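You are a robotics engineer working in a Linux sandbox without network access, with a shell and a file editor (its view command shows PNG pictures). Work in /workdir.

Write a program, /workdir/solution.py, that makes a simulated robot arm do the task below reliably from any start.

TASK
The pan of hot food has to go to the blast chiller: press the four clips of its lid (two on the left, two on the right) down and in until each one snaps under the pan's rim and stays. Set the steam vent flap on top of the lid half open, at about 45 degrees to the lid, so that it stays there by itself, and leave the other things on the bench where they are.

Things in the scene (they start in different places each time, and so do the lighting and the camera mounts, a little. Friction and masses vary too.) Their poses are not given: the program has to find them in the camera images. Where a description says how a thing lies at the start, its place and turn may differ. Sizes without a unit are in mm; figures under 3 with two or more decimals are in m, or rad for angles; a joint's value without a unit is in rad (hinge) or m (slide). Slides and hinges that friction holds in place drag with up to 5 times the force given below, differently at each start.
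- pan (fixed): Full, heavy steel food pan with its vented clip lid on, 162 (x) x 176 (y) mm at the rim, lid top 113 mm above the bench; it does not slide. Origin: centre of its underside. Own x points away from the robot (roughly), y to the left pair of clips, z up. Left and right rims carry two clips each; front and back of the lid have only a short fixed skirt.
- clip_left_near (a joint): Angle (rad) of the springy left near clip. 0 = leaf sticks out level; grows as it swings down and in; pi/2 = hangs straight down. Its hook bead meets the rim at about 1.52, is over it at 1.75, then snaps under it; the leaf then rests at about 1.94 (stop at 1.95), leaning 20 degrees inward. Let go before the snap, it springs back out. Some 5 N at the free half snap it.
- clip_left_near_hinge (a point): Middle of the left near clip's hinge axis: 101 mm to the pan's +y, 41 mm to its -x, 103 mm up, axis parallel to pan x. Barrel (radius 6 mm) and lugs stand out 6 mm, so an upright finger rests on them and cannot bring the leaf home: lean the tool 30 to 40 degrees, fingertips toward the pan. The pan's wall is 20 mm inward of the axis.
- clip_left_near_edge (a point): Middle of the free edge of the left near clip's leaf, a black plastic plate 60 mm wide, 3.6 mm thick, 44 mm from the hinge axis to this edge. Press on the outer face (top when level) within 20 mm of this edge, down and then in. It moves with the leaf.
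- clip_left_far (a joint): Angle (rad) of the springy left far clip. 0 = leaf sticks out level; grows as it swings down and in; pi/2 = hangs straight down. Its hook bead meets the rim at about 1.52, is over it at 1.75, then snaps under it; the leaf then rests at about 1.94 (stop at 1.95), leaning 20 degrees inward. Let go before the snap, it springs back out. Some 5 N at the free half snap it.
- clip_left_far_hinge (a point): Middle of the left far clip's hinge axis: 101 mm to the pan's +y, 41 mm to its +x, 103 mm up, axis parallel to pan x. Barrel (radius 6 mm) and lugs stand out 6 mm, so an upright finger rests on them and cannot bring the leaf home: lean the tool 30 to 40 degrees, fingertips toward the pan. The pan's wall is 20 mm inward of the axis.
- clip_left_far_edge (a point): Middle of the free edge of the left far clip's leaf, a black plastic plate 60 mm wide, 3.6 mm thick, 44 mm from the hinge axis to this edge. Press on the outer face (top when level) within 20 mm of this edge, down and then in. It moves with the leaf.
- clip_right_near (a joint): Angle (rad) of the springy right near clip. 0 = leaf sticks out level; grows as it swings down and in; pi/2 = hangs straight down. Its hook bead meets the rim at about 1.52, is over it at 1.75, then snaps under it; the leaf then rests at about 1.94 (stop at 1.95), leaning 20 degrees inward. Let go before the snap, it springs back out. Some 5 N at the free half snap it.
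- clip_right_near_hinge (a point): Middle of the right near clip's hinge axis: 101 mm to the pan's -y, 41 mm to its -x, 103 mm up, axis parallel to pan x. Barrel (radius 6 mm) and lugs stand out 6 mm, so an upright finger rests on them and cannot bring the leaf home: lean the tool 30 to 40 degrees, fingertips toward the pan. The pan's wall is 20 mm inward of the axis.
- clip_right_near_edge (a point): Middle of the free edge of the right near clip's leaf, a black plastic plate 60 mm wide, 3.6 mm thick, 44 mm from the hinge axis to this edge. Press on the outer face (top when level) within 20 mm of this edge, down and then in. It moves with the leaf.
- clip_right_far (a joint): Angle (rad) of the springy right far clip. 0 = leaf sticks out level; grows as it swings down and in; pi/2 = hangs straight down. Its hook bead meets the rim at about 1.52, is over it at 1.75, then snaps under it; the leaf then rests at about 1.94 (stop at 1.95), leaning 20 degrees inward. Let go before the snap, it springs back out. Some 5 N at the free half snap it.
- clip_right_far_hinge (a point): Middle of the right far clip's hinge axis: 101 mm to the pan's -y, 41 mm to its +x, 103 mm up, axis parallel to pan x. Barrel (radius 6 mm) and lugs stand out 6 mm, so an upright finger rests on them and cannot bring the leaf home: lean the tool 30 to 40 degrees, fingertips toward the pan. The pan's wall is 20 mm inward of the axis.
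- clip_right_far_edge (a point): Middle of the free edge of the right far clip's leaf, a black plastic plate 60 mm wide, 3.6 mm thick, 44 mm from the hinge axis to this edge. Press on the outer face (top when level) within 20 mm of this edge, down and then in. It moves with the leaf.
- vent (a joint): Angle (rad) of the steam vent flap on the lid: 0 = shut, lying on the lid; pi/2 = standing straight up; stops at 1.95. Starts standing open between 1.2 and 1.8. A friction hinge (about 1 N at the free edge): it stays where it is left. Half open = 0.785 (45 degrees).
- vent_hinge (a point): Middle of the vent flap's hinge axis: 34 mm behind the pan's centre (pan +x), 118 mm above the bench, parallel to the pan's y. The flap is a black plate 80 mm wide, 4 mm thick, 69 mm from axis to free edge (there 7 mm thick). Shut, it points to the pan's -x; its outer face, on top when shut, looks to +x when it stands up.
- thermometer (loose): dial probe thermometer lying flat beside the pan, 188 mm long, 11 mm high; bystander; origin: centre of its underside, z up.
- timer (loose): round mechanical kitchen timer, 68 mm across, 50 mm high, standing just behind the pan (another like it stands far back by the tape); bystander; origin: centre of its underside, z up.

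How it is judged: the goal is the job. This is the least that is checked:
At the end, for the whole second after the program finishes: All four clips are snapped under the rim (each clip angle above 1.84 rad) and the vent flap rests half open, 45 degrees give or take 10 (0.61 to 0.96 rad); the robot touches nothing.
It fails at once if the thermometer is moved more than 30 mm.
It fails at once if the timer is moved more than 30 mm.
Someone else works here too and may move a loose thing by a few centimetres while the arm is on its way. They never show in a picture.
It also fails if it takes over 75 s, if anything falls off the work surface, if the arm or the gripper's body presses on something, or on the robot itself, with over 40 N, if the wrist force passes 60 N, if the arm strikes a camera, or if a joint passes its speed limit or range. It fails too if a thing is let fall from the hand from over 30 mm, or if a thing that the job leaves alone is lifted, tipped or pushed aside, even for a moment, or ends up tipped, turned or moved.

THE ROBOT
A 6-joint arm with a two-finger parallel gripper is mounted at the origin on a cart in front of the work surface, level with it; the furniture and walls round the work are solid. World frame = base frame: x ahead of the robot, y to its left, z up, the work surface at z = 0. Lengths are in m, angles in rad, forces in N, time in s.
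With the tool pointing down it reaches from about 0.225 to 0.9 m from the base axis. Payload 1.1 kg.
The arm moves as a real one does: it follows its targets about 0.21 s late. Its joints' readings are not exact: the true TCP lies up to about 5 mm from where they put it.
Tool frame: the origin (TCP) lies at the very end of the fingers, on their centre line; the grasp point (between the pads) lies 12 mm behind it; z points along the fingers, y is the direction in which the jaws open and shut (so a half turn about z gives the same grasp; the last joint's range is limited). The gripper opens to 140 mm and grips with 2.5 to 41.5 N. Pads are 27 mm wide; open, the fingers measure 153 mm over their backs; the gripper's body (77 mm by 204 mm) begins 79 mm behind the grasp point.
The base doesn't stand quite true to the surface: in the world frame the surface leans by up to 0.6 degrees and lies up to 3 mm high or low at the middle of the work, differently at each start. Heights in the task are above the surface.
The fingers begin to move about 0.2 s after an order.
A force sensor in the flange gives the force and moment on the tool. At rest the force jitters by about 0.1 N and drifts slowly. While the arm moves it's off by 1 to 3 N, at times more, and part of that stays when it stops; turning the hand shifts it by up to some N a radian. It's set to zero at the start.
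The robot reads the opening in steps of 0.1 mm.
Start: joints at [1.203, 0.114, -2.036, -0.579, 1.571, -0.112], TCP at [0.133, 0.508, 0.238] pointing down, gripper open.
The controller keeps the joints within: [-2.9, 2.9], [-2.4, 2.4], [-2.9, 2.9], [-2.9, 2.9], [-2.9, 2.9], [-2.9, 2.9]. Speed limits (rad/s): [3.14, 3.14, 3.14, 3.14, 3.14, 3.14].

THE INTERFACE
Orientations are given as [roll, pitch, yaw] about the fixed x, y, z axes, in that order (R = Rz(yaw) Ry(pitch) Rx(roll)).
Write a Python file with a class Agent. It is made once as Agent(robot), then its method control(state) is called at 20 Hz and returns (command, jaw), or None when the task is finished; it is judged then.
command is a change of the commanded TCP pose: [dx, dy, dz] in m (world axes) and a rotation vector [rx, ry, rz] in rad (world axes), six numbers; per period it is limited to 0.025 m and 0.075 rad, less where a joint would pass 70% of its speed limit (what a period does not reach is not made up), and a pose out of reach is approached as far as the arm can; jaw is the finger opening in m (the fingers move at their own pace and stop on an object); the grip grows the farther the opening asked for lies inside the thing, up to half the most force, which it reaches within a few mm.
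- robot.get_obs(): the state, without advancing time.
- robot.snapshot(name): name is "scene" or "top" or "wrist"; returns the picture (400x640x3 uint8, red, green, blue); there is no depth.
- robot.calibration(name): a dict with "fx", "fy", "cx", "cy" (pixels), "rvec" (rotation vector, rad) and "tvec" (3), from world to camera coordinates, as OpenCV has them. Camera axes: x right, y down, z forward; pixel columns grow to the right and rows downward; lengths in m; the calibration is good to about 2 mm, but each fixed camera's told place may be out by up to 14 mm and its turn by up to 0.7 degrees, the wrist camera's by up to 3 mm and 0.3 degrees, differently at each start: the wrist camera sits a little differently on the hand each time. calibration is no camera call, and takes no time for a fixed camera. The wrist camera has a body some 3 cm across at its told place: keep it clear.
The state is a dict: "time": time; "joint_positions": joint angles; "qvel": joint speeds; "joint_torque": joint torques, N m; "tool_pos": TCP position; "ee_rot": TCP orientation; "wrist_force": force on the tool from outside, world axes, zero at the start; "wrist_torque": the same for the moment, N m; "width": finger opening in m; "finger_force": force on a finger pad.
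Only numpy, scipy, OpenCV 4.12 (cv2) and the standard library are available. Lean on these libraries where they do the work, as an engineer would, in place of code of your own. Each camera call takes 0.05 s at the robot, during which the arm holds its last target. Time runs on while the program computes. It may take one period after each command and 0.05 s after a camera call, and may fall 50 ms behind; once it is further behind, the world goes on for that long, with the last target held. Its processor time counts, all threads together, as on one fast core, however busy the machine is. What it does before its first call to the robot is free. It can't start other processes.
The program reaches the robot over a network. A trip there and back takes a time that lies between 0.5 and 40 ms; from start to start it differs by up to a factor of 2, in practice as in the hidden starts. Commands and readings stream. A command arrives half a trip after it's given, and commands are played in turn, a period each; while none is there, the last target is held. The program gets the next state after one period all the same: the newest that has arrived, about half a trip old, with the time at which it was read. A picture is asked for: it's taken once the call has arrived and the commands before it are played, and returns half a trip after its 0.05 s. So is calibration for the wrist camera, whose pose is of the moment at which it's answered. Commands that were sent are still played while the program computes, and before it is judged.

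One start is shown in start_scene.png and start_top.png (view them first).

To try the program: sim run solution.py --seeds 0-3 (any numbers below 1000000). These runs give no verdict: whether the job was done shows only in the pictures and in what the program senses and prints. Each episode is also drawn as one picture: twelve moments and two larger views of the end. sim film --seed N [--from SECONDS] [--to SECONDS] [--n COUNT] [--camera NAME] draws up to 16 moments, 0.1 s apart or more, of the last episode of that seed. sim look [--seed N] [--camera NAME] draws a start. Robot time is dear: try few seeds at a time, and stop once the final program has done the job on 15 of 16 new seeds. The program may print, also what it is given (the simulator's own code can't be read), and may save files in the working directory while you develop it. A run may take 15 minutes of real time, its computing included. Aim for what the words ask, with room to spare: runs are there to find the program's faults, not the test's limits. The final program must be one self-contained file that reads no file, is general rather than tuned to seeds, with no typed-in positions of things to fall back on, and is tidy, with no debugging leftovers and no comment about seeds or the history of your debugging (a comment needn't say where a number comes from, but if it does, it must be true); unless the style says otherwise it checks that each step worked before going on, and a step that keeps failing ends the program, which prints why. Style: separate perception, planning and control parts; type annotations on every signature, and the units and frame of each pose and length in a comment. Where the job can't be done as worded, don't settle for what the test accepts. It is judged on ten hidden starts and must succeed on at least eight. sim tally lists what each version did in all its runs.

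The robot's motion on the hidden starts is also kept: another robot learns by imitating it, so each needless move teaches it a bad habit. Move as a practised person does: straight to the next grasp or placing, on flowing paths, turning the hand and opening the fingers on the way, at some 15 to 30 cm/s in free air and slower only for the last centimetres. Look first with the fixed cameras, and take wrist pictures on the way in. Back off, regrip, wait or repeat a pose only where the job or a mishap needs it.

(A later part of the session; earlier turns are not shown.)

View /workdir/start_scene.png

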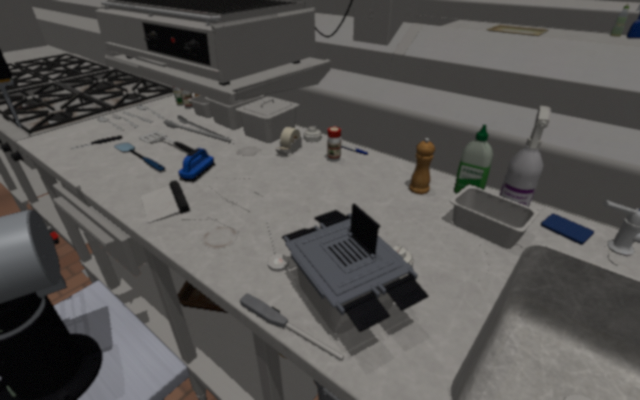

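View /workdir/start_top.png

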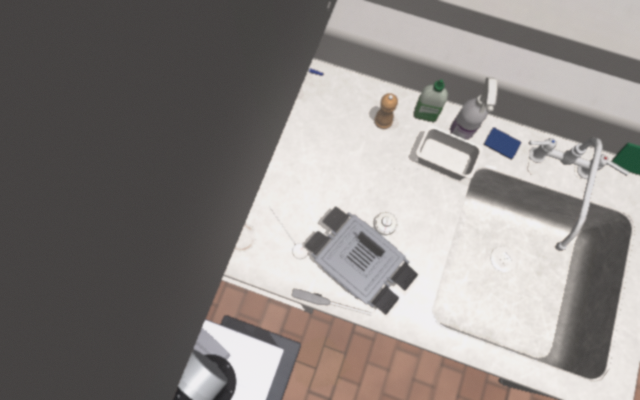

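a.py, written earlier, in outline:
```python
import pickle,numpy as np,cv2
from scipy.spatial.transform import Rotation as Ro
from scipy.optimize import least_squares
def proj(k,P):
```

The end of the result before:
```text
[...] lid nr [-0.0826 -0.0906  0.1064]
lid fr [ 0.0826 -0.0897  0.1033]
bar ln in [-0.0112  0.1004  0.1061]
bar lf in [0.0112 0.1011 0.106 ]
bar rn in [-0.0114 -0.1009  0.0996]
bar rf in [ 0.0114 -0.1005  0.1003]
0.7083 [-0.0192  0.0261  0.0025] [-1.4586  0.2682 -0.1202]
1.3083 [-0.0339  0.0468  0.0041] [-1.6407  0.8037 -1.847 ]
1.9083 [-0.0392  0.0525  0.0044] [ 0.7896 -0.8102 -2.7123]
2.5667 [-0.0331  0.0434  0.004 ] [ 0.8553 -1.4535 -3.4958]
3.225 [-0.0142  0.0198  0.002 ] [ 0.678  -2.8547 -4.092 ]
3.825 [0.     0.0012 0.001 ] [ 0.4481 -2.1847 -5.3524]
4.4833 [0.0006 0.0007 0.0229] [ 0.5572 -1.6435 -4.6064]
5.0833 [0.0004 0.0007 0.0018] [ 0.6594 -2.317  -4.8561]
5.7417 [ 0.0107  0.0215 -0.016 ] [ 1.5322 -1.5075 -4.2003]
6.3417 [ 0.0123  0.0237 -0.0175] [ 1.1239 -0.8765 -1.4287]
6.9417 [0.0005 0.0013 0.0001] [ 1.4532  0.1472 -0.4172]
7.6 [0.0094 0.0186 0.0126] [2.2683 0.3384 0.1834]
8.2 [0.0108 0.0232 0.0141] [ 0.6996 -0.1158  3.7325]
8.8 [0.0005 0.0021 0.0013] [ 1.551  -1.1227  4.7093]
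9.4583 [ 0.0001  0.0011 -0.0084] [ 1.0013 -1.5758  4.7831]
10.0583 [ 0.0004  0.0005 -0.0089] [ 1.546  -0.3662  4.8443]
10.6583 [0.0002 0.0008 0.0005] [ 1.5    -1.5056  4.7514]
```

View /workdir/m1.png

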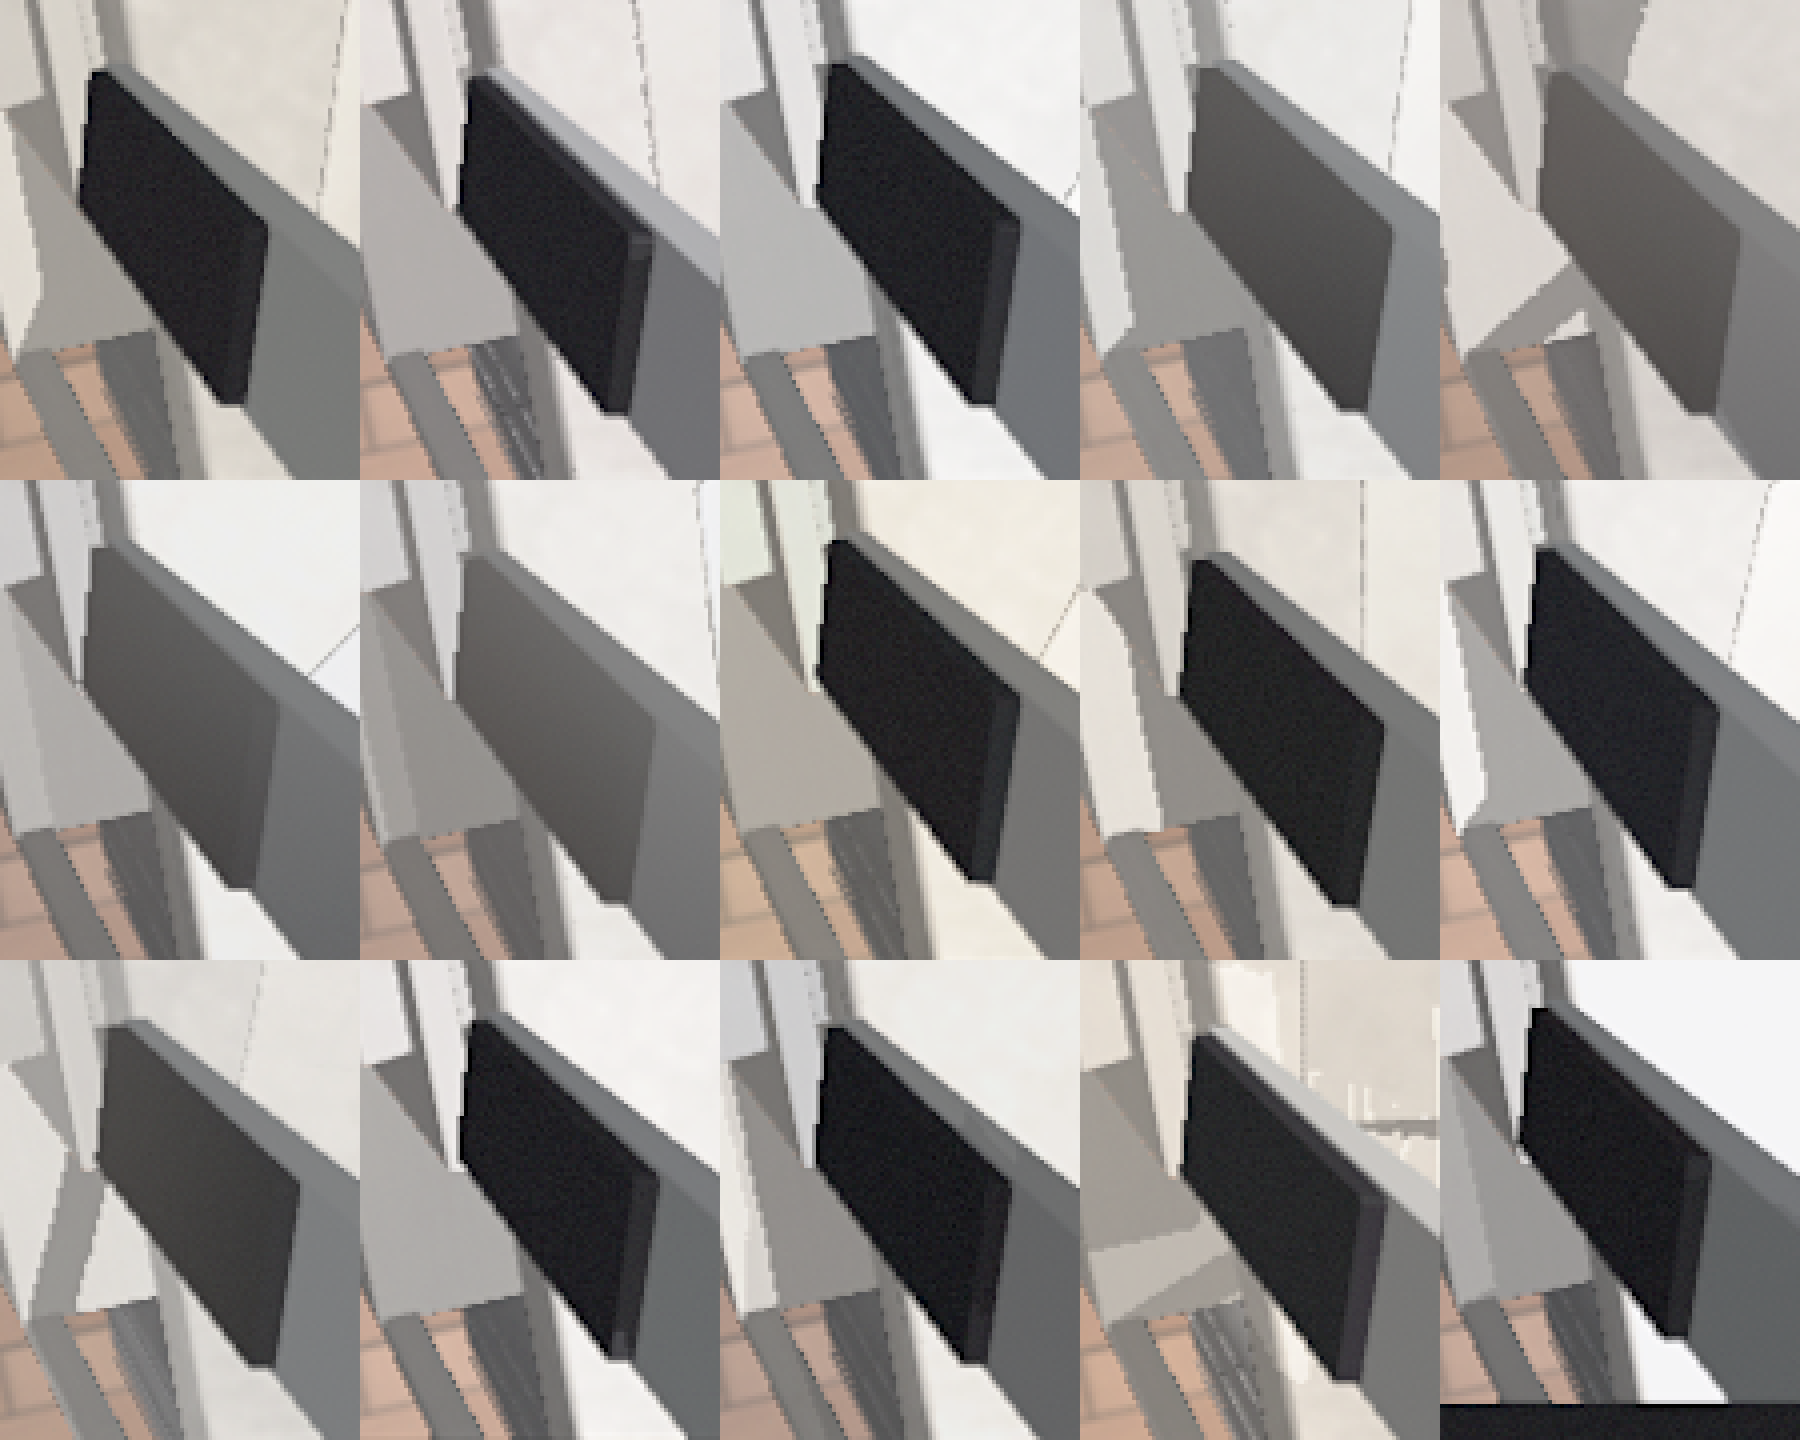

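```bash
cd /workdir; cat > solution.py <<'E'
"""Snap the four clips of a food pan's lid and set its steam vent half open.

The fingers are opened to the clips' spacing, so one stroke presses both clips of a
side. The hand works across the pan: left clips, vent, right clips.

Units: m, rad, N, s; px where pixels are meant. Frames:
  world   the robot's base frame.
  pan     origin in the middle of the pan's underside, x away from the robot, y left, z up.
  tool    origin at the fingertips (TCP), z along the fingers, y across the jaws.
  camera  x right, y down, z forward.
A pose is a 4x4 matrix; `a_from_b` takes coordinates in frame b to frame a.
"""
from __future__ import annotations

import itertools
from collections import deque
from dataclasses import dataclass
from typing import Any, Callable, Generator, Iterator, NamedTuple, Sequence

import cv2
import numpy as np
from scipy.interpolate import CubicHermiteSpline, PchipInterpolator
from scipy.optimize import least_squares
from scipy.spatial.transform import Rotation, Slerp

Array = np.ndarray
State = dict[str, Any]
Command = tuple[Array, float]  # change of the TCP pose (m, rad; world axes), jaw opening (m)

PERIOD = 0.05  # s

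# ======================================================================================
# The pan (m, rad; pan frame) and the hand (m; tool frame)
# ======================================================================================

LEFT, RIGHT = 1, -1  # sign of pan y
CLIP_X, CLIP_Y, CLIP_Z = 0.041, 0.101, 0.103  # middle of the left far clip's hinge
LEAF_LENGTH, LEAF_WIDTH, LEAF_THICKNESS = 0.044, 0.060, 0.0036
BARREL_RADIUS = 0.006
CLIP_HOME = 1.94
VENT_X, VENT_Z = 0.034, 0.118  # the vent's hinge
FLAP_LENGTH, FLAP_WIDTH, FLAP_THICKNESS, FLAP_BEAD = 0.069, 0.080, 0.004, 0.007
VENT_GOAL = np.pi / 4
LID_TOP = 0.113
LID_HALF_X, LID_HALF_Y = 0.083, 0.090  # lid outline and slots: measured in wrist pictures
SLOT_XS, SLOT_WIDTH, SLOT_LENGTH = (-0.020, -0.009, 0.002, 0.013, 0.024), 0.005, 0.060

CLIPS = {LEFT: (0, 1), RIGHT: (2, 3)}  # joint numbers, near clip first
VENT = 4
RIGID = 5  # stands for "no joint"
HINGE_POINTS = np.array([[-CLIP_X, CLIP_Y, CLIP_Z], [CLIP_X, CLIP_Y, CLIP_Z],
                         [-CLIP_X, -CLIP_Y, CLIP_Z], [CLIP_X, -CLIP_Y, CLIP_Z],
                         [VENT_X, 0.0, VENT_Z], [0.0, 0.0, 0.0]])
HINGE_AXES = np.array([[-1.0, 0, 0], [-1, 0, 0], [1, 0, 0], [1, 0, 0], [0, 1, 0], [0, 0, 0]])

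FINGER_HALF_WIDTH, FINGER_THICKNESS = 0.0135, 0.0065
JAW = 2 * CLIP_X - FINGER_THICKNESS  # opening that puts a finger on the middle of each leaf


class TaskError(Exception):
    """A step has failed for good; the message says why."""


def make_pose(rotation: Rotation, position: Array) -> Array:
    """4x4 pose from a rotation and a position (m)."""
    pose = np.eye(4)
    pose[:3, :3], pose[:3, 3] = rotation.as_matrix(), position
    return pose


def pose_of(vector: Array) -> Array:
    """4x4 pose from [position (m), rotation vector (rad)]."""
    return make_pose(Rotation.from_rotvec(vector[3:6]), vector[:3])


def vector_of(pose: Array) -> Array:
    """[position (m), rotation vector (rad)] of a 4x4 pose."""
    return np.r_[pose[:3, 3], Rotation.from_matrix(pose[:3, :3]).as_rotvec()]


def transform(pose: Array, points: Array) -> Array:
    """Points (..., 3; m) in frame b taken to frame a by the pose a_from_b."""
    return points @ pose[:3, :3].T + pose[:3, 3]


def tool_pose(state: State) -> Array:
    """world_from_tool as the robot reads it."""
    return make_pose(Rotation.from_euler("xyz", state["ee_rot"]), state["tool_pos"])


# ======================================================================================
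# Perception
# ======================================================================================

def box(x: Sequence[float], y: Sequence[float], z: Sequence[float]) -> Array:
    """Corners (m) of an axis-aligned box with the given ranges."""
    return np.array(list(itertools.product(x, y, z)))


def span(size: float, middle: float = 0.0) -> tuple[float, float]:
    """Range (m) of the given size about a middle."""
    return middle - size / 2, middle + size / 2


def rod(axis: int, length: float, radius: float) -> Array:
    """Corners (m) of a 12-sided rod along x (axis 0) or y (axis 1), about the origin."""
    turns = np.linspace(0, 2 * np.pi, 12, endpoint=False)
    corners = [(end, radius * np.cos(a), radius * np.sin(a)) for end in span(length) for a in turns]
    return np.array(corners)[:, [axis, 1 - axis, 2]]


class Part(NamedTuple):
    """A dark convex piece of the lid."""
    corners: Array  # m, pan axes, from its joint's hinge point, at joint angle 0
    joint: int


def lid_parts() -> list[Part]:
    """The barrels, leaves, slots and flap, which all look darker than what is around them."""
    parts = []
    for side, joints in CLIPS.items():
        for joint in joints:
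            parts.append(Part(rod(0, LEAF_WIDTH, BARREL_RADIUS) + HINGE_POINTS[joint], RIGID))
            parts.append(Part(box(span(LEAF_WIDTH), (0, side * LEAF_LENGTH), span(LEAF_THICKNESS)), joint))
    parts += [Part(box(span(SLOT_WIDTH, x), span(SLOT_LENGTH), [LID_TOP]), RIGID) for x in SLOT_XS]
    parts.append(Part(box((0, FLAP_BEAD / 2 - FLAP_LENGTH), span(FLAP_WIDTH), span(FLAP_THICKNESS)), VENT))
    parts.append(Part(rod(1, FLAP_WIDTH, FLAP_BEAD / 2) + [FLAP_BEAD / 2 - FLAP_LENGTH, 0, 0], VENT))
    return parts


PARTS = lid_parts()


def swing(points: Array, joints: Array | int, angles: Array) -> Array:
    """Pan-frame places (m) of part points, given their joint numbers and the 5 joint angles."""
    turns = Rotation.from_rotvec(HINGE_AXES * np.append(angles, 0.0)[:, None]).as_matrix()
    return (turns[joints] @ points[..., None])[..., 0] + HINGE_POINTS[joints]


class View:
    """One picture, as log brightness, with the camera that took it."""

    def __init__(self, picture: Array, calibration: dict[str, Any], camera_from_world: Array) -> None:
        grey = cv2.cvtColor(picture, cv2.COLOR_RGB2GRAY).astype(np.float32)
        self.image = np.log(cv2.GaussianBlur(grey, (0, 0), 0.7) + 10.0)
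        self.focal = np.array([calibration["fx"], calibration["fy"]])  # px
        self.centre = np.array([calibration["cx"], calibration["cy"]])  # px
        self.camera_from_world = camera_from_world
        self.clear = np.zeros(grey.shape, np.float32)  # 1 where the picture can be used
        self.clear[3:-3, 3:-3] = 1.0

    def project(self, world_from_frame: Array, points: Array) -> Array:
        """Pixels of points (..., 3; m) given in some frame."""
        seen = transform(self.camera_from_world @ world_from_frame, points)
        return seen[..., :2] / np.maximum(seen[..., 2:], 0.01) * self.focal + self.centre

    def mask_hand(self, world_from_tool: Array, opening: float) -> None:
        """Rule out the pixels that the fingers and the gripper's body cover (opening in m)."""
        shapes = [box((-0.045, 0.040), span(0.21), (-0.091, -0.100))]
        for sign in (1, -1):
            inner = sign * (opening / 2 - 0.003)
            tip = box(span(0.032), (inner, inner + sign * 0.013), [0.002])
            root = box(span(0.040), (inner, inner + sign * 0.022), [-0.085])
            carriage = box(span(0.050), (inner, inner + sign * 0.045), (-0.072, -0.091))
            shapes += [np.vstack([tip, root]), carriage]
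        for shape in shapes:
            hull = cv2.convexHull(self.project(world_from_tool, shape).astype(np.int32))
            cv2.fillConvexPoly(self.clear, hull, 0.0)


def sample(image: Array, pixels: Array) -> Array:
    """Image values at pixels (rows, columns, 2); zero outside the image."""
    if pixels.size == 0:
        return np.zeros(pixels.shape[:-1], np.float32)
    return cv2.remap(image, pixels.astype(np.float32), None, cv2.INTER_LINEAR)


class PanFinder:
    """Finds the pan in the fixed cameras by matching a plan view of its lid."""

    CELL = 0.005  # m
    X_RANGE, Y_RANGE = (0.10, 1.10), (-0.70, 0.70)  # m, world: the bench within reach
    YAWS = np.radians(np.arange(-60, 61, 5))  # the pan's x points roughly away from the robot
    HALF = 36  # cells from a template's middle to its border
    CAMERA_SLACK = 7  # cells: the window within which the cameras may disagree
    MIN_MATCH = 0.4  # mean normalised correlation

    def __init__(self) -> None:
        self.templates = [self._template(yaw) for yaw in self.YAWS]

    def _template(self, yaw: float) -> Array:
        """Log brightness of the lid and leaves against the bench; rows along world x."""
        ticks = np.arange(-self.HALF, self.HALF + 1) * self.CELL
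        dx, dy = np.meshgrid(ticks, ticks, indexing="ij")
        x, y = np.abs(dx * np.cos(yaw) + dy * np.sin(yaw)), np.abs(dy * np.cos(yaw) - dx * np.sin(yaw))
        around = (x < LID_HALF_X + 0.03) & (y < CLIP_Y + LEAF_LENGTH + 0.02)
        plan = np.zeros(x.shape, np.float32)
        plan[(x < LID_HALF_X) & (y < CLIP_Y)] = -0.6
        plan[(np.abs(x - CLIP_X) < LEAF_WIDTH / 2) & (y > CLIP_Y - BARREL_RADIUS)
             & (y < CLIP_Y + 0.85 * LEAF_LENGTH)] = -1.5
        return cv2.GaussianBlur(np.where(around, plan - plan[around].mean(), 0.0), (0, 0), 0.8)

    def locate(self, views: Sequence[View]) -> Array:
        """world_from_pan, good to a centimetre or two and a few degrees."""
        xs, ys = np.arange(*self.X_RANGE, self.CELL), np.arange(*self.Y_RANGE, self.CELL)
        plane = np.stack(np.meshgrid(xs, ys, [CLIP_Z], indexing="ij"), axis=-1)[:, :, 0]
        plans = [cv2.remap(view.image, view.project(np.eye(4), plane).astype(np.float32), None,
                           cv2.INTER_LINEAR, borderMode=cv2.BORDER_REPLICATE) for view in views]
        matches = np.array([[cv2.matchTemplate(plan, template, cv2.TM_CCOEFF_NORMED)
                             for template in self.templates] for plan in plans])
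        window = np.ones((self.CAMERA_SLACK,) * 2, np.uint8)
        agreed = np.mean([[cv2.dilate(match, window) for match in camera] for camera in matches], axis=0)
        if agreed.max() < self.MIN_MATCH:
            raise TaskError("the fixed cameras do not show the pan")
        turn, row, column = np.unravel_index(np.argmax(agreed + matches.mean(axis=0)), agreed.shape)
        position = np.array([xs[row + self.HALF], ys[column + self.HALF], 0.0])
        return make_pose(Rotation.from_euler("z", self.YAWS[turn]), position)


class Outline(NamedTuple):
    """Points on the silhouettes of the lid's parts."""
    points: Array  # (n, 3) m, as in Part.corners
    joints: Array  # (n,)
    pixels: Array  # (n, 2) px
    normals: Array  # (n, 2) unit vectors in the picture, from dark to light

    def select(self, keep: Array) -> Outline:
        """The points for which `keep` is true."""
        return Outline(*(field[keep] for field in self))


class LidTracker:
    """Fits the pan's pose and joint angles to the edges in wrist pictures.

    The long methods are generators that yield between pieces of work, so that the
    caller can keep the arm moving meanwhile.
    """

    SPACING = 4.0  # px between outline points
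    POSE_SPREAD = np.array([0.01, 0.01, 0.004, 0.006, 0.006, 0.05])  # m, rad: trust in the last pose
    ANGLE_SPREAD = 0.2  # rad
    MIN_POINTS, MIN_SHARE = 60, 0.5  # outline points that must lie on an edge for a fit to count

    def __init__(self, world_from_pan: Array) -> None:
        self.world_from_pan = world_from_pan
        self.angles = np.array([0.4, 0.4, 0.4, 0.4, 1.5])  # rad: four clips and vent, first guesses
        self.support = np.zeros(5)  # per joint: outline points found on an edge in the last picture
        self.fitted = False  # whether the last picture gave a trustworthy fit

    def update(self, view: View, shift: float, turn: float) -> Iterator[None]:
        """Fit a picture, searching `shift` (m) and `turn` (rad) about the last pose."""
        pose, angles = self.world_from_pan, self.angles.copy()
        pose = self._search_pose(view, pose, angles, shift, turn)
        yield
        pose, _ = self._refine(view, pose, angles, self._outline(view, pose, angles, [RIGID]), 3.0)
        for joint in range(5):
            yield
            angles[joint] = self._search_angle(view, pose, angles, joint)
        for reach in (4.0, 2.0):
            yield
            pose, angles = self._refine(view, pose, angles, self._outline(view, pose, angles), reach)
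        outline = self._outline(view, pose, angles)
        offsets, found = self._find_edges(view, outline, 2.0)
        on_edge = found & (np.abs(offsets) < 1.2)
        self.fitted = bool(on_edge.sum() >= max(self.MIN_POINTS, self.MIN_SHARE * len(on_edge)))
        if self.fitted:
            self.support = np.bincount(outline.joints[on_edge], minlength=RIGID + 1)[:RIGID]
            self.world_from_pan, self.angles = pose, angles

    def _silhouette(self, view: View, pose: Array, angles: Array, part: Part) -> Outline:
        """Evenly spaced points round one part, hidden or not; pose is world_from_pan."""
        corners = view.project(pose, swing(part.corners, part.joint, angles))
        hull = cv2.convexHull(corners.astype(np.float32), returnPoints=False)[:, 0]
        after = np.roll(hull, -1)
        sides = corners[after] - corners[hull]
        lengths = np.maximum(np.linalg.norm(sides, axis=1), 1e-6)
        ends = np.cumsum(lengths)
        along = np.arange(self.SPACING / 2, ends[-1], self.SPACING)
        side = np.searchsorted(ends, along)
        back = ((ends[side] - along) / lengths[side])[:, None]
        points = back * part.corners[hull[side]] + (1 - back) * part.corners[after[side]]
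        normals = sides[side][:, ::-1] * [1, -1] / lengths[side, None]
        pixels = view.project(pose, swing(points, part.joint, angles))
        return Outline(points, np.full(len(points), part.joint), pixels, normals)

    def _open_ground(self, view: View, pose: Array, angles: Array, joints: Sequence[int]) -> Array:
        """Image that is 1 where neither the hand nor a dark part on these joints is seen."""
        ground = view.clear.copy()
        for part in PARTS:
            if part.joint in joints:
                corners = view.project(pose, swing(part.corners, part.joint, angles))
                cv2.fillConvexPoly(ground, cv2.convexHull(np.rint(corners).astype(np.int32)), 0.0)
        return ground

    def _visible(self, view: View, pose: Array, angles: Array, outline: Outline, ground: Array) -> Array:
        """Which outline points border on open ground and are not hidden by the pan."""
        points = swing(outline.points, outline.joints, angles)
        rays = np.linalg.inv(view.camera_from_world @ pose)[:3, 3] - points
        body = np.array([[-LID_HALF_X, -LID_HALF_Y, CLIP_Z - 0.005], [LID_HALF_X, LID_HALF_Y, LID_TOP - 0.002]])
        hits = (body[:, None] - points) / np.where(rays == 0, 1e-9, rays)
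        hidden = np.maximum(hits.min(axis=0).max(axis=1), 0.0) < hits.max(axis=0).min(axis=1)
        outside = sample(ground, (outline.pixels + 2.5 * outline.normals)[None])[0]
        inside = sample(view.clear, (outline.pixels - 2.5 * outline.normals)[None])[0]
        return ~hidden & (outside > 0.7) & (inside > 0.7)

    def _outline(self, view: View, pose: Array, angles: Array, joints: Sequence[int] = range(6)) -> Outline:
        """The visible outline of the parts on these joints."""
        pieces = [self._silhouette(view, pose, angles, part) for part in PARTS if part.joint in joints]
        outline = Outline(*map(np.concatenate, zip(*pieces)))
        return outline.select(self._visible(view, pose, angles, outline,
                                            self._open_ground(view, pose, angles, range(6))))

    @staticmethod
    def _evidence(view: View, pixels: Array, normals: Array) -> Array:
        """Per point (rows, columns): above zero on a dark-to-light edge, below zero off it."""
        step = sample(view.image, pixels + 1.8 * normals) - sample(view.image, pixels - 1.8 * normals)
        return (np.clip(step, -0.2, 0.8) - 0.2) * sample(view.clear, pixels)

    def _search_pose(self, view: View, pose: Array, angles: Array, shift: float, turn: float) -> Array:
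        """The best world_from_pan on a grid of shifts (m) and turns (rad) on the bench."""
        outline = self._outline(view, pose, angles)
        outline = outline.select(slice(None, None, max(1, len(outline.points) // 120)))
        if len(outline.points) == 0:
            return pose
        points = swing(outline.points, outline.joints, angles)
        ticks = np.linspace(-shift, shift, 2 * round(shift / 0.0025) + 1)
        shifts = box(ticks, ticks, [0.0])
        best, best_score = pose, -np.inf
        for yaw in np.linspace(-turn, turn, 2 * round(turn / 0.035) + 1):
            turned = pose @ pose_of(np.array([0, 0, 0, 0, 0, yaw]))
            pixels = view.project(turned, points + shifts[:, None])
            scores = self._evidence(view, pixels, outline.normals).sum(axis=1)
            if scores.max() > best_score:
                best = turned @ make_pose(Rotation.identity(), shifts[scores.argmax()])
                best_score = scores.max()
        return best

    def _search_angle(self, view: View, pose: Array, angles: Array, joint: int) -> float:
        """The angle (rad) of a joint that the picture bears out best; the old one if none is."""
        ground = self._open_ground(view, pose, angles, [RIGID] if joint != VENT else [])
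        plate = next(part for part in PARTS if part.joint == joint)
        best, best_score = angles[joint], 3.0
        trial = angles.copy()
        for trial[joint] in np.linspace(0.0, CLIP_HOME, 33):
            outline = self._silhouette(view, pose, trial, plate)
            outline = outline.select(self._visible(view, pose, trial, outline, ground))
            score = self._evidence(view, outline.pixels[None], outline.normals).sum()
            if score > best_score:
                best, best_score = trial[joint], score
        return float(best)

    @staticmethod
    def _find_edges(view: View, outline: Outline, reach: float) -> tuple[Array, Array]:
        """Offset (px) along each normal to the steepest rise within `reach` px, and if it is an edge."""
        ticks = np.arange(-reach - 1, reach + 1.01, 0.25)
        profiles = sample(view.image, outline.pixels[:, None] + ticks[:, None] * outline.normals[:, None])
        rises = profiles[:, 8:] - profiles[:, :-8]
        return ticks[4:-4][rises.argmax(axis=1)], rises.max(axis=1) > 0.15

    def _refine(self, view: View, pose: Array, angles: Array, outline: Outline,
                reach: float) -> tuple[Array, Array]:
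        """world_from_pan and joint angles (rad) that pull the outline onto edges within `reach` px."""
        offsets, found = self._find_edges(view, outline, reach)
        outline = outline.select(found)
        edges = outline.pixels + offsets[found, None] * outline.normals
        drift = vector_of(np.linalg.inv(self.world_from_pan) @ pose)

        def residuals(change: Array) -> Array:
            """Edge distances (px), then the priors, for a change of pose (m, rad) and angles (rad)."""
            pixels = view.project(pose @ pose_of(change), swing(outline.points, outline.joints, angles + change[6:]))
            return np.r_[((pixels - edges) * outline.normals).sum(axis=1),
                         (drift + change[:6]) / self.POSE_SPREAD, change[6:] / self.ANGLE_SPREAD]

        change = least_squares(residuals, np.zeros(11), loss="soft_l1", f_scale=0.5, max_nfev=6,
                               x_scale=np.r_[self.POSE_SPREAD, [self.ANGLE_SPREAD] * 5]).x
        return pose @ pose_of(change), angles + change[6:]


class Cameras:
    """Takes pictures and works out where the camera was at that moment."""

    EXPOSURE = 0.05  # s: a camera call's time at the robot

    def __init__(self, robot: Any) -> None:
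        """The arm must be at rest."""
        self.robot = robot
        self.wrist_calibration = robot.calibration("wrist")
        self.camera_from_tool = self._extrinsics(self.wrist_calibration) @ tool_pose(robot.get_obs())

    @staticmethod
    def _extrinsics(calibration: dict[str, Any]) -> Array:
        """camera_from_world."""
        return pose_of(np.r_[calibration["tvec"], calibration["rvec"]])

    def fixed(self, name: str) -> View:
        """A picture from a fixed camera."""
        calibration = self.robot.calibration(name)
        return View(self.robot.snapshot(name), calibration, self._extrinsics(calibration))

    def wrist(self) -> View:
        """A wrist picture; the arm may be moving."""
        before = self.robot.get_obs()
        picture = self.robot.snapshot("wrist")
        after = self.robot.get_obs()
        share = np.clip(1 - self.EXPOSURE / max(after["time"] - before["time"], self.EXPOSURE), 0, 1)
        start = tool_pose(before)
        world_from_tool = start @ pose_of(share * vector_of(np.linalg.inv(start) @ tool_pose(after)))
        view = View(picture, self.wrist_calibration, self.camera_from_tool @ np.linalg.inv(world_from_tool))
        view.mask_hand(world_from_tool, after["width"])
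        return view
E
cat > t.py <<'E'
import pickle,glob,time,numpy as np,cv2
from solution import *
np.set_printoptions(precision=4,suppress=True,linewidth=150)
def draw(pic,view,tr):
    im=cv2.resize((255*(pic[...,::-1]/255.)**.6*(.75+.25*view.clear[...,None])).astype('uint8'),None,fx=2,fy=2,interpolation=cv2.INTER_CUBIC)
    o=tr._outline(view,tr.world_from_pan,tr.angles);off,f=tr._find_edges(view,o,2.)
    for p,k in zip(o.pixels,f&(abs(off)<1.2)): cv2.circle(im,tuple(np.rint(p*2+.5).astype(int)),1,(0,255,0) if k else (0,0,255),-1)
    return im,(f&(abs(off)<1.2)).sum(),len(f)
if __name__=='__main__':
    log,p=pickle.load(open('d/v.pkl','rb'))
    V=lambda x:View(x[1],x[2],Cameras._extrinsics(x[2]))
    F=PanFinder();t=time.process_time();P=F.locate([V(p[0]),V(p[1])]);print(vector_of(P),time.process_time()-t)
    tr=LidTracker(P);ims=[]
    ct=Cameras._extrinsics(p[4][2])@tool_pose(p[4][4])
    for i in (4,5,6,7,8,3):
        v=V(p[i]);v.mask_hand(tool_pose(p[i][4]),p[i][4]['width']);ts=[time.process_time()]
        for _ in tr.update(v,*((.035,.1) if i in(4,3) else (.008,0))): ts.append(time.process_time())
        ts.append(time.process_time())
        im,a,b=draw(p[i][1],v,tr);ims.append(im[:700,280:980]);print(i,tr.fitted,a,b,vector_of(tr.world_from_pan),tr.angles,tr.support,(np.diff(ts)*1e3).round())
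    cv2.imwrite('m1.png',np.vstack([np.hstack(ims[:3]),np.hstack(ims[3:])]))
    print(p[3][3]['tool_pos'],p[3][4]['tool_pos'])
E
OMP_NUM_THREADS=1 python t.py
```

View /workdir/m1.png

```text
[ 0.505  -0.175   0.      0.      0.     -0.4363] 0.07016759399999994
4 True 120 128 [ 0.5019 -0.1719  0.0042 -0.0026  0.0008 -0.3813] [0.539  0.67   0.4    0.4    1.5336] [35 37  0  0  2] [63.  9.  7.  6.  6.  6.  6. 10. 10.]
5 True 80 82 [ 0.5014 -0.1733  0.0038 -0.0028  0.0001 -0.385 ] [0.4912 0.6575 0.4    0.4    1.5336] [38 40  0  0  0] [ 4.  7.  8.  8.  7.  6.  6.  7. 11.]
6 True 257 297 [ 0.5002 -0.1714  0.0021  0.0007 -0.0011 -0.3908] [0.4597 0.5273 0.4    0.4    1.5691] [29 23  0  0 19] [ 3.  8.  7.  6.  6.  6.  6. 10. 12.]
7 True 271 312 [ 0.4996 -0.172   0.0021  0.0013 -0.0004 -0.3912] [ 0.4353  0.4984 -0.0055  0.6033  1.5544] [14 10  7 13 31] [ 4.  8.  8.  6.  6.  6.  6. 11. 14.]
8 True 248 288 [ 0.4996 -0.1716  0.002   0.0025  0.001  -0.3922] [0.4518 0.5107 1.945  1.9531 1.5558] [13 12  8 12 26] [ 3.  8.  6.  6.  6.  6.  6.  9. 11.]
3 True 86 89 [ 0.5063 -0.1844  0.0022  0.0061  0.018  -0.4035] [0.6172 0.6066 1.945  1.9531 1.5558] [31 31  0  0  0] [38.  8.  7.  6.  5.  5.  5.  9. 11.]
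[0.4871 0.0491 0.2077] [0.4959 0.0376 0.2069]
```

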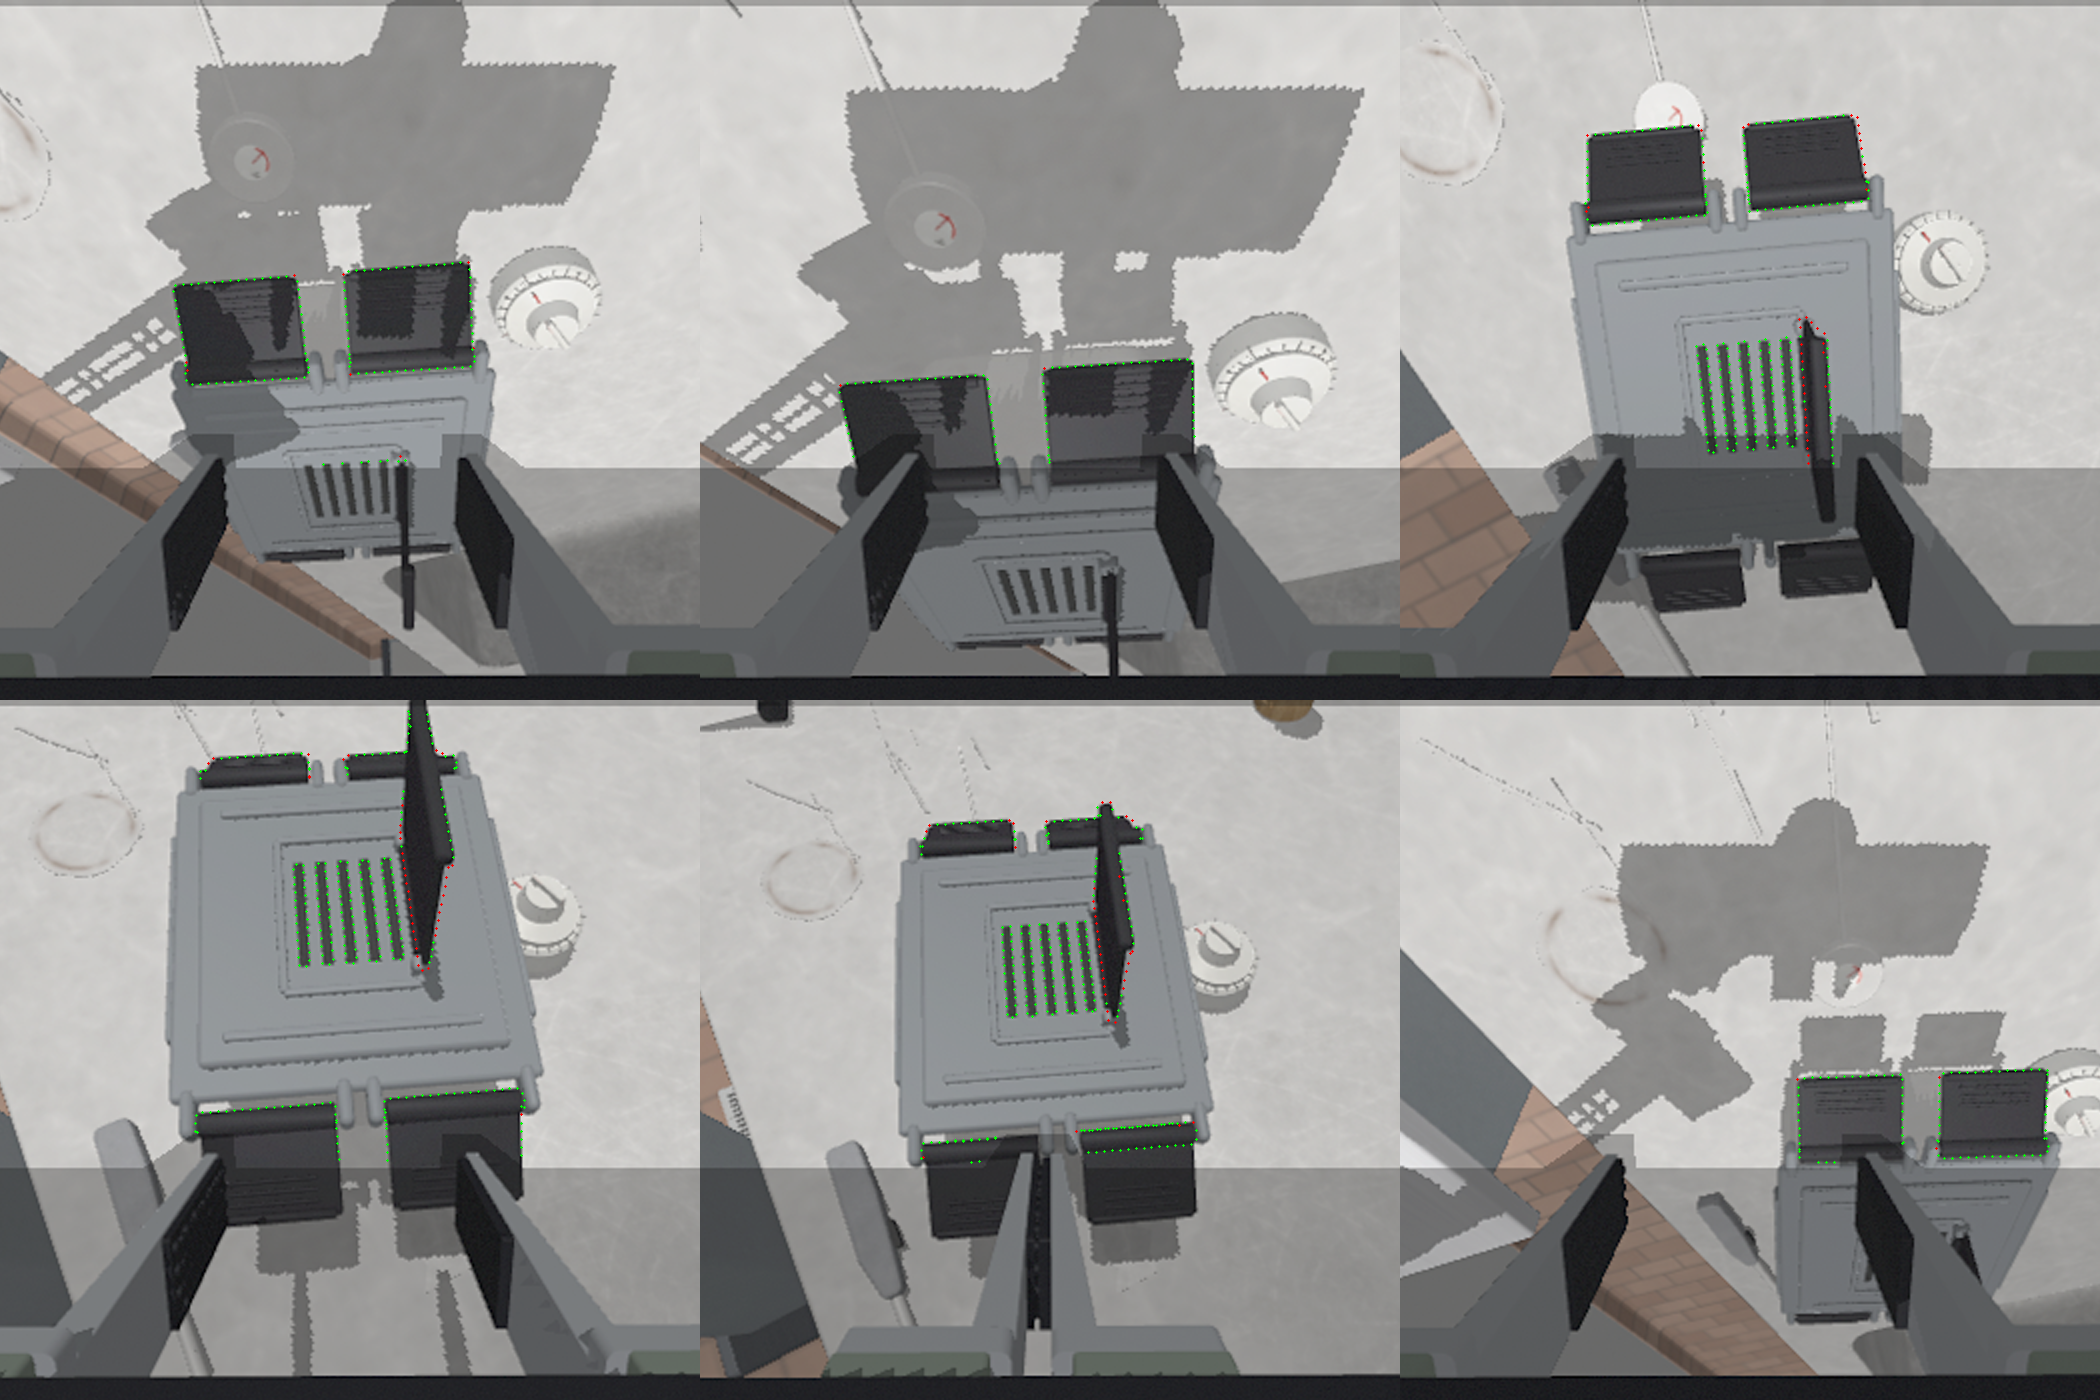

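```bash
cd /workdir; python - <<'E'
s=open('solution.py').read()
s=s.replace("self.image = np.log(cv2.GaussianBlur(grey, (0, 0), 0.7) + 10.0)","self.image = cv2.GaussianBlur(np.log(grey + 15.0), (0, 0), 0.7)")
a=s.index("        shapes = [box((-0.045");b=s.index("        for shape in shapes:")
s=s[:a]+'''        shapes = [box((-0.060, 0.005), span(0.24), [-0.091])]
        for sign in (1, -1):
            inner = sign * (opening / 2 - 0.003)
            tip = box((-0.018, 0.015), (inner, inner + sign * 0.012), [0.001])
            root = box((-0.020, 0.016), (inner, inner + sign * 0.020), [-0.085])
            carriage = box((-0.020, 0.014), (inner, inner + sign * 0.045), (-0.076, -0.091))
            shapes += [np.vstack([tip, root]), carriage]
'''+s[b:]
s=s.replace('''            outline = outline.select(self._visible(view, pose, trial, outline, ground))
''','''            own = sample(ground, (outline.pixels - 1.5 * outline.normals)[None])[0] > 0.7
            outline = outline.select(own & self._visible(view, pose, trial, outline, ground))
''')
s+='''

# ======================================================================================
# Planning
# ======================================================================================

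UPRIGHT = make_pose(Rotation.from_euler("xyz", [np.pi, 0, np.pi / 2]), np.zeros(3))  # jaws along pan x
LEAN = np.radians(37)  # of the tool while it presses clips, fingertips toward the pan
PRESS_RADIUS = 0.033  # m from a clip's hinge to the finger's contact
PUSH_RADIUS = 0.053  # m from the vent's hinge to the finger's contact
TRAVEL, NEAR, SWING, CREEP = 0.28, 0.16, 0.07, 0.02  # m/s
TURN_RATE = 0.9  # rad/s


class Waypoint(NamedTuple):
    """A place for the hand, and the speed (m/s) on the way to it."""
    place: Array  # pan frame: TCP position (m), then rotation vector (rad) away from UPRIGHT
    speed: float


def waypoint(x: float, y: float, z: float, lean: float, speed: float) -> Waypoint:
    """TCP at (x, y, z) m in the pan frame, the hand leaning `lean` rad toward the pan's left."""
    return Waypoint(np.array([x, y, z, -lean, 0.0, 0.0]), speed)


def beside_clips(side: int, out: float, up: float, speed: float) -> Waypoint:
    """The fingers' leading corners `out` m outward of and `up` m above a side's hinge axis."""
    return waypoint(0.0, side * (CLIP_Y + out + FINGER_HALF_WIDTH * np.cos(LEAN)),
                    CLIP_Z + up - FINGER_HALF_WIDTH * np.sin(LEAN), side * LEAN, speed)


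def on_leaves(side: int, angle: float, speed: float) -> Waypoint:
    """The fingers' leading corners on the outer faces of a side's leaves at `angle` rad."""
    cos, sin, lift = np.cos(angle), np.sin(angle), LEAF_THICKNESS / 2
    return beside_clips(side, PRESS_RADIUS * cos + lift * sin, lift * cos - PRESS_RADIUS * sin, speed)


def behind_flap(angle: float, gap: float, speed: float, face: int = 1, y: float = 0.0) -> Waypoint:
    """Upright hand, the far finger's tip `gap` m off the outer face of the flap at `angle` rad."""
    cos, sin, lift = np.cos(angle), np.sin(angle), face * (FLAP_THICKNESS / 2 + gap)
    return waypoint(VENT_X - PUSH_RADIUS * cos + lift * sin - face * JAW / 2, y,
                    VENT_Z + PUSH_RADIUS * sin + lift * cos, 0.0, speed)


def plan_clip_approach(side: int) -> list[Waypoint]:
    """Down to just above a side's leaves, past a place from which the wrist camera sees them."""
    return [beside_clips(side, 0.050, 0.095, TRAVEL), beside_clips(side, 0.034, 0.030, SWING)]


def plan_clip_press(side: int) -> list[Waypoint]:
    """Round the hinge, slowly over the rim, and on past the stop: the force ends the stroke."""
    return ([on_leaves(side, angle, SWING) for angle in (0.2, 0.7, 1.2)]
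            + [on_leaves(side, angle, CREEP) for angle in (1.5, 1.8, CLIP_HOME + 0.25)])


def plan_clip_retreat(side: int) -> list[Waypoint]:
    """Out and up, clear of leaves that spring back."""
    return [beside_clips(side, 0.022, -0.012, SWING), beside_clips(side, 0.040, 0.060, NEAR)]


def plan_vent_approach(angle: float) -> list[Waypoint]:
    """From the left, the flap (at `angle` rad) passing between the fingers."""
    end = behind_flap(angle, 0.014, NEAR)
    x, _, z = end.place[:3]
    return [waypoint(x, 0.075, z + 0.012, 0.35 * LEAN, NEAR), end]


def plan_vent_push(angle: float, goal: float) -> list[Waypoint]:
    """Round the vent's hinge from `angle` down to `goal` (rad)."""
    angles = np.linspace(angle, goal, 4)
    return [behind_flap(a, 0.0, speed) for a, speed in zip(angles, (SWING, SWING, SWING, 2 * CREEP))]


def plan_vent_retreat(goal: float) -> list[Waypoint]:
    """Off the flap (at `goal` rad) and on toward the right."""
    off = behind_flap(goal, 0.015, SWING, y=-0.008)
    return [off, waypoint(off.place[0] / 2, -0.080, 0.200, -0.45 * LEAN, NEAR)]


class Path:
    """A smooth curve in time through waypoints, ending at rest."""

    ACCELERATION = 0.6  # m/s^2: sets the time added for starting and stopping

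    def __init__(self, place: Array, velocity: Array, waypoints: Sequence[Waypoint]) -> None:
        """Start at `place` (as in Waypoint) with `velocity` (m/s, rad/s)."""
        places = np.array([place] + [point.place for point in waypoints])
        speeds = np.array([point.speed for point in waypoints])
        steps = np.diff(places, axis=0)
        spans = np.maximum.reduce([np.linalg.norm(steps[:, :3], axis=1) / speeds,
                                   np.linalg.norm(steps[:, 3:], axis=1) / TURN_RATE,
                                   np.full(len(steps), PERIOD)])
        spans[0] += max(0.0, speeds[0] - np.linalg.norm(velocity[:3])) / self.ACCELERATION
        spans[-1] += speeds[-1] / self.ACCELERATION
        self.times = np.r_[0.0, np.cumsum(spans)]  # s: the start, then each waypoint
        slopes = PchipInterpolator(self.times, places)(self.times, 1)
        slopes[0], slopes[-1] = velocity, 0.0
        self.curve = CubicHermiteSpline(self.times, places, slopes)

    def at(self, time: float) -> tuple[Array, Array]:
        """Place and velocity at `time` s."""
        time = min(time, self.times[-1])
        return self.curve(time), self.curve(time, 1)


# ======================================================================================
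# Control
# ======================================================================================

class Hand:
    """Streams a path in the pan frame as commands, easing in each new estimate of the pan's pose."""

    MAX_STEP, MAX_TURN = 0.022, 0.07  # m, rad per period
    EASE = 0.35  # share of a change of estimate taken up per period

    def __init__(self, world_from_tool: Array, world_from_pan: Array) -> None:
        self.target = world_from_tool  # as commanded so far
        self.world_from_pan = world_from_pan
        self.place = self.place_of(world_from_tool)
        self.velocity = np.zeros(6)
        self.path: Path | None = None
        self.clock = 0.0  # s along the path

    def place_of(self, world_from_tool: Array) -> Array:
        """A tool pose as a Waypoint's place."""
        return vector_of(np.linalg.inv(self.world_from_pan) @ world_from_tool @ UPRIGHT.T)

    def follow(self, waypoints: Sequence[Waypoint]) -> None:
        """Blend from the present motion into a path through these waypoints."""
        self.path, self.clock = Path(self.place, self.velocity, waypoints), 0.0

    def halt(self) -> None:
        """Drop the present motion."""
        self.path, self.velocity = None, np.zeros(6)

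    def passed(self, index: int) -> bool:
        """Whether the commands have got to this waypoint of the path (negative: from the end)."""
        return self.path is None or self.clock >= self.path.times[1:][index]

    def step(self, world_from_pan: Array) -> Command:
        """The next period's command, given the latest estimate of the pan's pose."""
        change = vector_of(np.linalg.inv(self.world_from_pan) @ world_from_pan)
        self.world_from_pan = self.world_from_pan @ pose_of(self.EASE * change)
        if self.path is not None:
            self.clock += PERIOD
            self.place, self.velocity = self.path.at(self.clock)
        goal = self.world_from_pan @ pose_of(self.place) @ UPRIGHT
        move = goal[:3, 3] - self.target[:3, 3]
        turn = Rotation.from_matrix(goal[:3, :3] @ self.target[:3, :3].T).as_rotvec()
        scale = max(1.0, np.linalg.norm(move) / self.MAX_STEP, np.linalg.norm(turn) / self.MAX_TURN)
        move, turn = move / scale, turn / scale
        self.target = make_pose(Rotation.from_rotvec(turn) * Rotation.from_matrix(self.target[:3, :3]),
                                self.target[:3, 3] + move)
        return np.r_[move, turn], JAW


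class Agent:
    """Runs the job as a sequence of steps, each a generator of commands."""

    def __init__(self, robot: Any) -> None:
        self.finder = PanFinder()
        self.robot = robot
        self.state: State = {}
        self.job = self._job()

    def control(self, state: State) -> Command | None:
        """The next command, or None when the job is over."""
        self.state = state
        try:
            return next(self.job, None)
        except TaskError as error:
            print(f"Giving up: {error}.")
            return None

    def _step(self) -> Command:
        return self.hand.step(self.lid.world_from_pan)

    def _run_to(self, index: int) -> Iterator[Command]:
        while not self.hand.passed(index):
            yield self._step()

    def _look(self, shift: float = 0.005, turn: float = 0.0) -> Iterator[Command]:
        for _ in self.lid.update(self.cameras.wrist(), shift, turn):
            yield self._step()

    def _press(self, side: int) -> Iterator[Command]:
        yield from self._run_to(-5)
        rest = self.state["wrist_force"]
        inward = -side * self.hand.world_from_pan[:3, 1]
        while not self.hand.passed(-1) and (self.state["wrist_force"] - rest) @ -inward < 22:
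            yield self._step()
        self.hand.halt()

    def _job(self) -> Iterator[Command]:
        self.cameras = Cameras(self.robot)
        world_from_pan = self.finder.locate([self.cameras.fixed("top"), self.cameras.fixed("scene")])
        self.lid = LidTracker(world_from_pan)
        self.hand = Hand(tool_pose(self.state), world_from_pan)
        self.hand.follow(plan_clip_approach(LEFT) + plan_clip_press(LEFT))
        yield from self._run_to(0)
        yield from self._look(0.035, 0.1)
        yield from self._look()
        yield from self._press(LEFT)
        angle = self.lid.angles[VENT]
        self.hand.follow(plan_clip_retreat(LEFT) + plan_vent_approach(angle) + plan_vent_push(angle, VENT_GOAL))
        yield from self._run_to(1)
        for _ in range(3):
            yield self._step()
        yield from self._look()
        yield from self._run_to(-1)
        self.hand.follow(plan_vent_retreat(VENT_GOAL) + plan_clip_approach(RIGHT) + plan_clip_press(RIGHT))
        yield from self._run_to(2)
        yield from self._look()
        yield from self._look()
        yield from self._press(RIGHT)
        self.hand.follow(plan_clip_retreat(RIGHT))
        yield from self._run_to(-1)
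        for _ in range(5):
            yield self._step()
        yield from self._look()
'''
open('solution.py','w').write(s)
E
cat > dbg_tail.py <<'E'

import pickle as _pk, time as _tm
_LOG={'st':[],'looks':[],'fixed':[]}
_View=View.__init__
def _vi(s,p,*a): _View(s,p,*a); s.pic=p; s.args=a
View.__init__=_vi
_up=LidTracker.update
def _u(s,v,*a,**k):
    rec=dict(pic=v.pic,args=v.args,clear=v.clear>0,pose0=s.world_from_pan,ang0=s.angles.copy(),a=a,t=_LOG['st'][-1][0]['time'])
    yield from _up(s,v,*a,**k)
    rec.update(pose=s.world_from_pan,ang=s.angles.copy(),ok=s.fitted,sup=s.support.copy());_LOG['looks'].append(rec)
    print(f"{rec['t']:.2f}",s.fitted,(vector_of(s.world_from_pan)*1e3).round(1),s.angles.round(2),s.support)
LidTracker.update=_u
_loc=PanFinder.locate
def _l(s,vs):
    _LOG['fixed']=[(v.pic,v.args) for v in vs];P=_loc(s,vs);print('coarse',(vector_of(P)*1e3).round(1));return P
PanFinder.locate=_l
_c=Agent.control
np.set_printoptions(suppress=True,linewidth=170)
def _ctl(s,st):
    h=getattr(s,'hand',None)
    _LOG['st'].append((st,None if h is None else (h.place.copy(),h.place_of(tool_pose(st)),h.world_from_pan)))
    r=_c(s,st)
    if r is None:
        v=s.cameras.fixed('scene');_LOG['end']=(v.pic,v.args)
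        n=f"d/r_{_tm.time_ns()}.pkl";_pk.dump(_LOG,open(n,'wb'));print(n)
    return r
Agent.control=_ctl
E
cat > show.py <<'E'
import sys,pickle,numpy as np,cv2
from t import *
def tiles(f):
    L=pickle.load(open(f,'rb'));ims=[]
    for r in L['looks']:
        v=View(r['pic'],*r['args']);v.clear=r['clear'].astype('f');tr=LidTracker(r['pose']);tr.angles=r['ang']
        im,a,b=draw(r['pic'],v,tr);im=im[:700,290:990].copy();cv2.putText(im,f"{r['t']:.1f} {a}/{b} {r['ang'].round(2)}",(5,690),0,.6,(0,255,255),2);ims.append(im)
    ims.append(cv2.resize(cv2.convertScaleAbs(L['end'][0][100:380,190:470,::-1],alpha=1.7),(700,700),interpolation=cv2.INTER_CUBIC))
    return ims
if __name__=='__main__':
    ims=sum([tiles(f) for f in sys.argv[1:]],[])
    while len(ims)%4: ims.append(ims[0]*0)
    m=np.vstack([np.hstack(ims[i:i+4]) for i in range(0,len(ims),4)]);cv2.imwrite('m1.png',cv2.resize(m,None,fx=.7,fy=.7,interpolation=cv2.INTER_AREA))
E
cat > tr.py <<'E'
import sys,pickle,numpy as np
from solution import *
np.set_printoptions(precision=1,suppress=True,linewidth=170)
L=pickle.load(open(sys.argv[1],'rb'))
def ang(p):
    o=abs(p[1])-CLIP_Y-FINGER_HALF_WIDTH*np.cos(LEAN);u=p[2]-CLIP_Z+FINGER_HALF_WIDTH*np.sin(LEAN);r=np.hypot(o,u);return np.arctan2(-u,o)+.0018/r,r
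for st,h in L['st']:
    if h is None: continue
    c,m,W=h
    if len(sys.argv)>2 and not float(sys.argv[2])<st['time']<float(sys.argv[3]): continue
    print(f"{st['time']:.2f}",c[:3]*1e3,m[:3]*1e3,f"cmd {ang(c)[0]:.2f} meas {ang(m)[0]:.2f} r {ang(m)[1]*1e3:.1f}",W[:3,:3].T@st['wrist_force'],f"Tz {(W[:3,:3].T@st['wrist_torque'])[2]:.2f} w {st['width']*1e3:.1f}")
E
cat solution.py dbg_tail.py > dbg.py; sim run dbg.py --seeds 0; python show.py $(ls d/r_*|tail -1); python tr.py $(ls d/r_*|tail -1) 2.5 20
```

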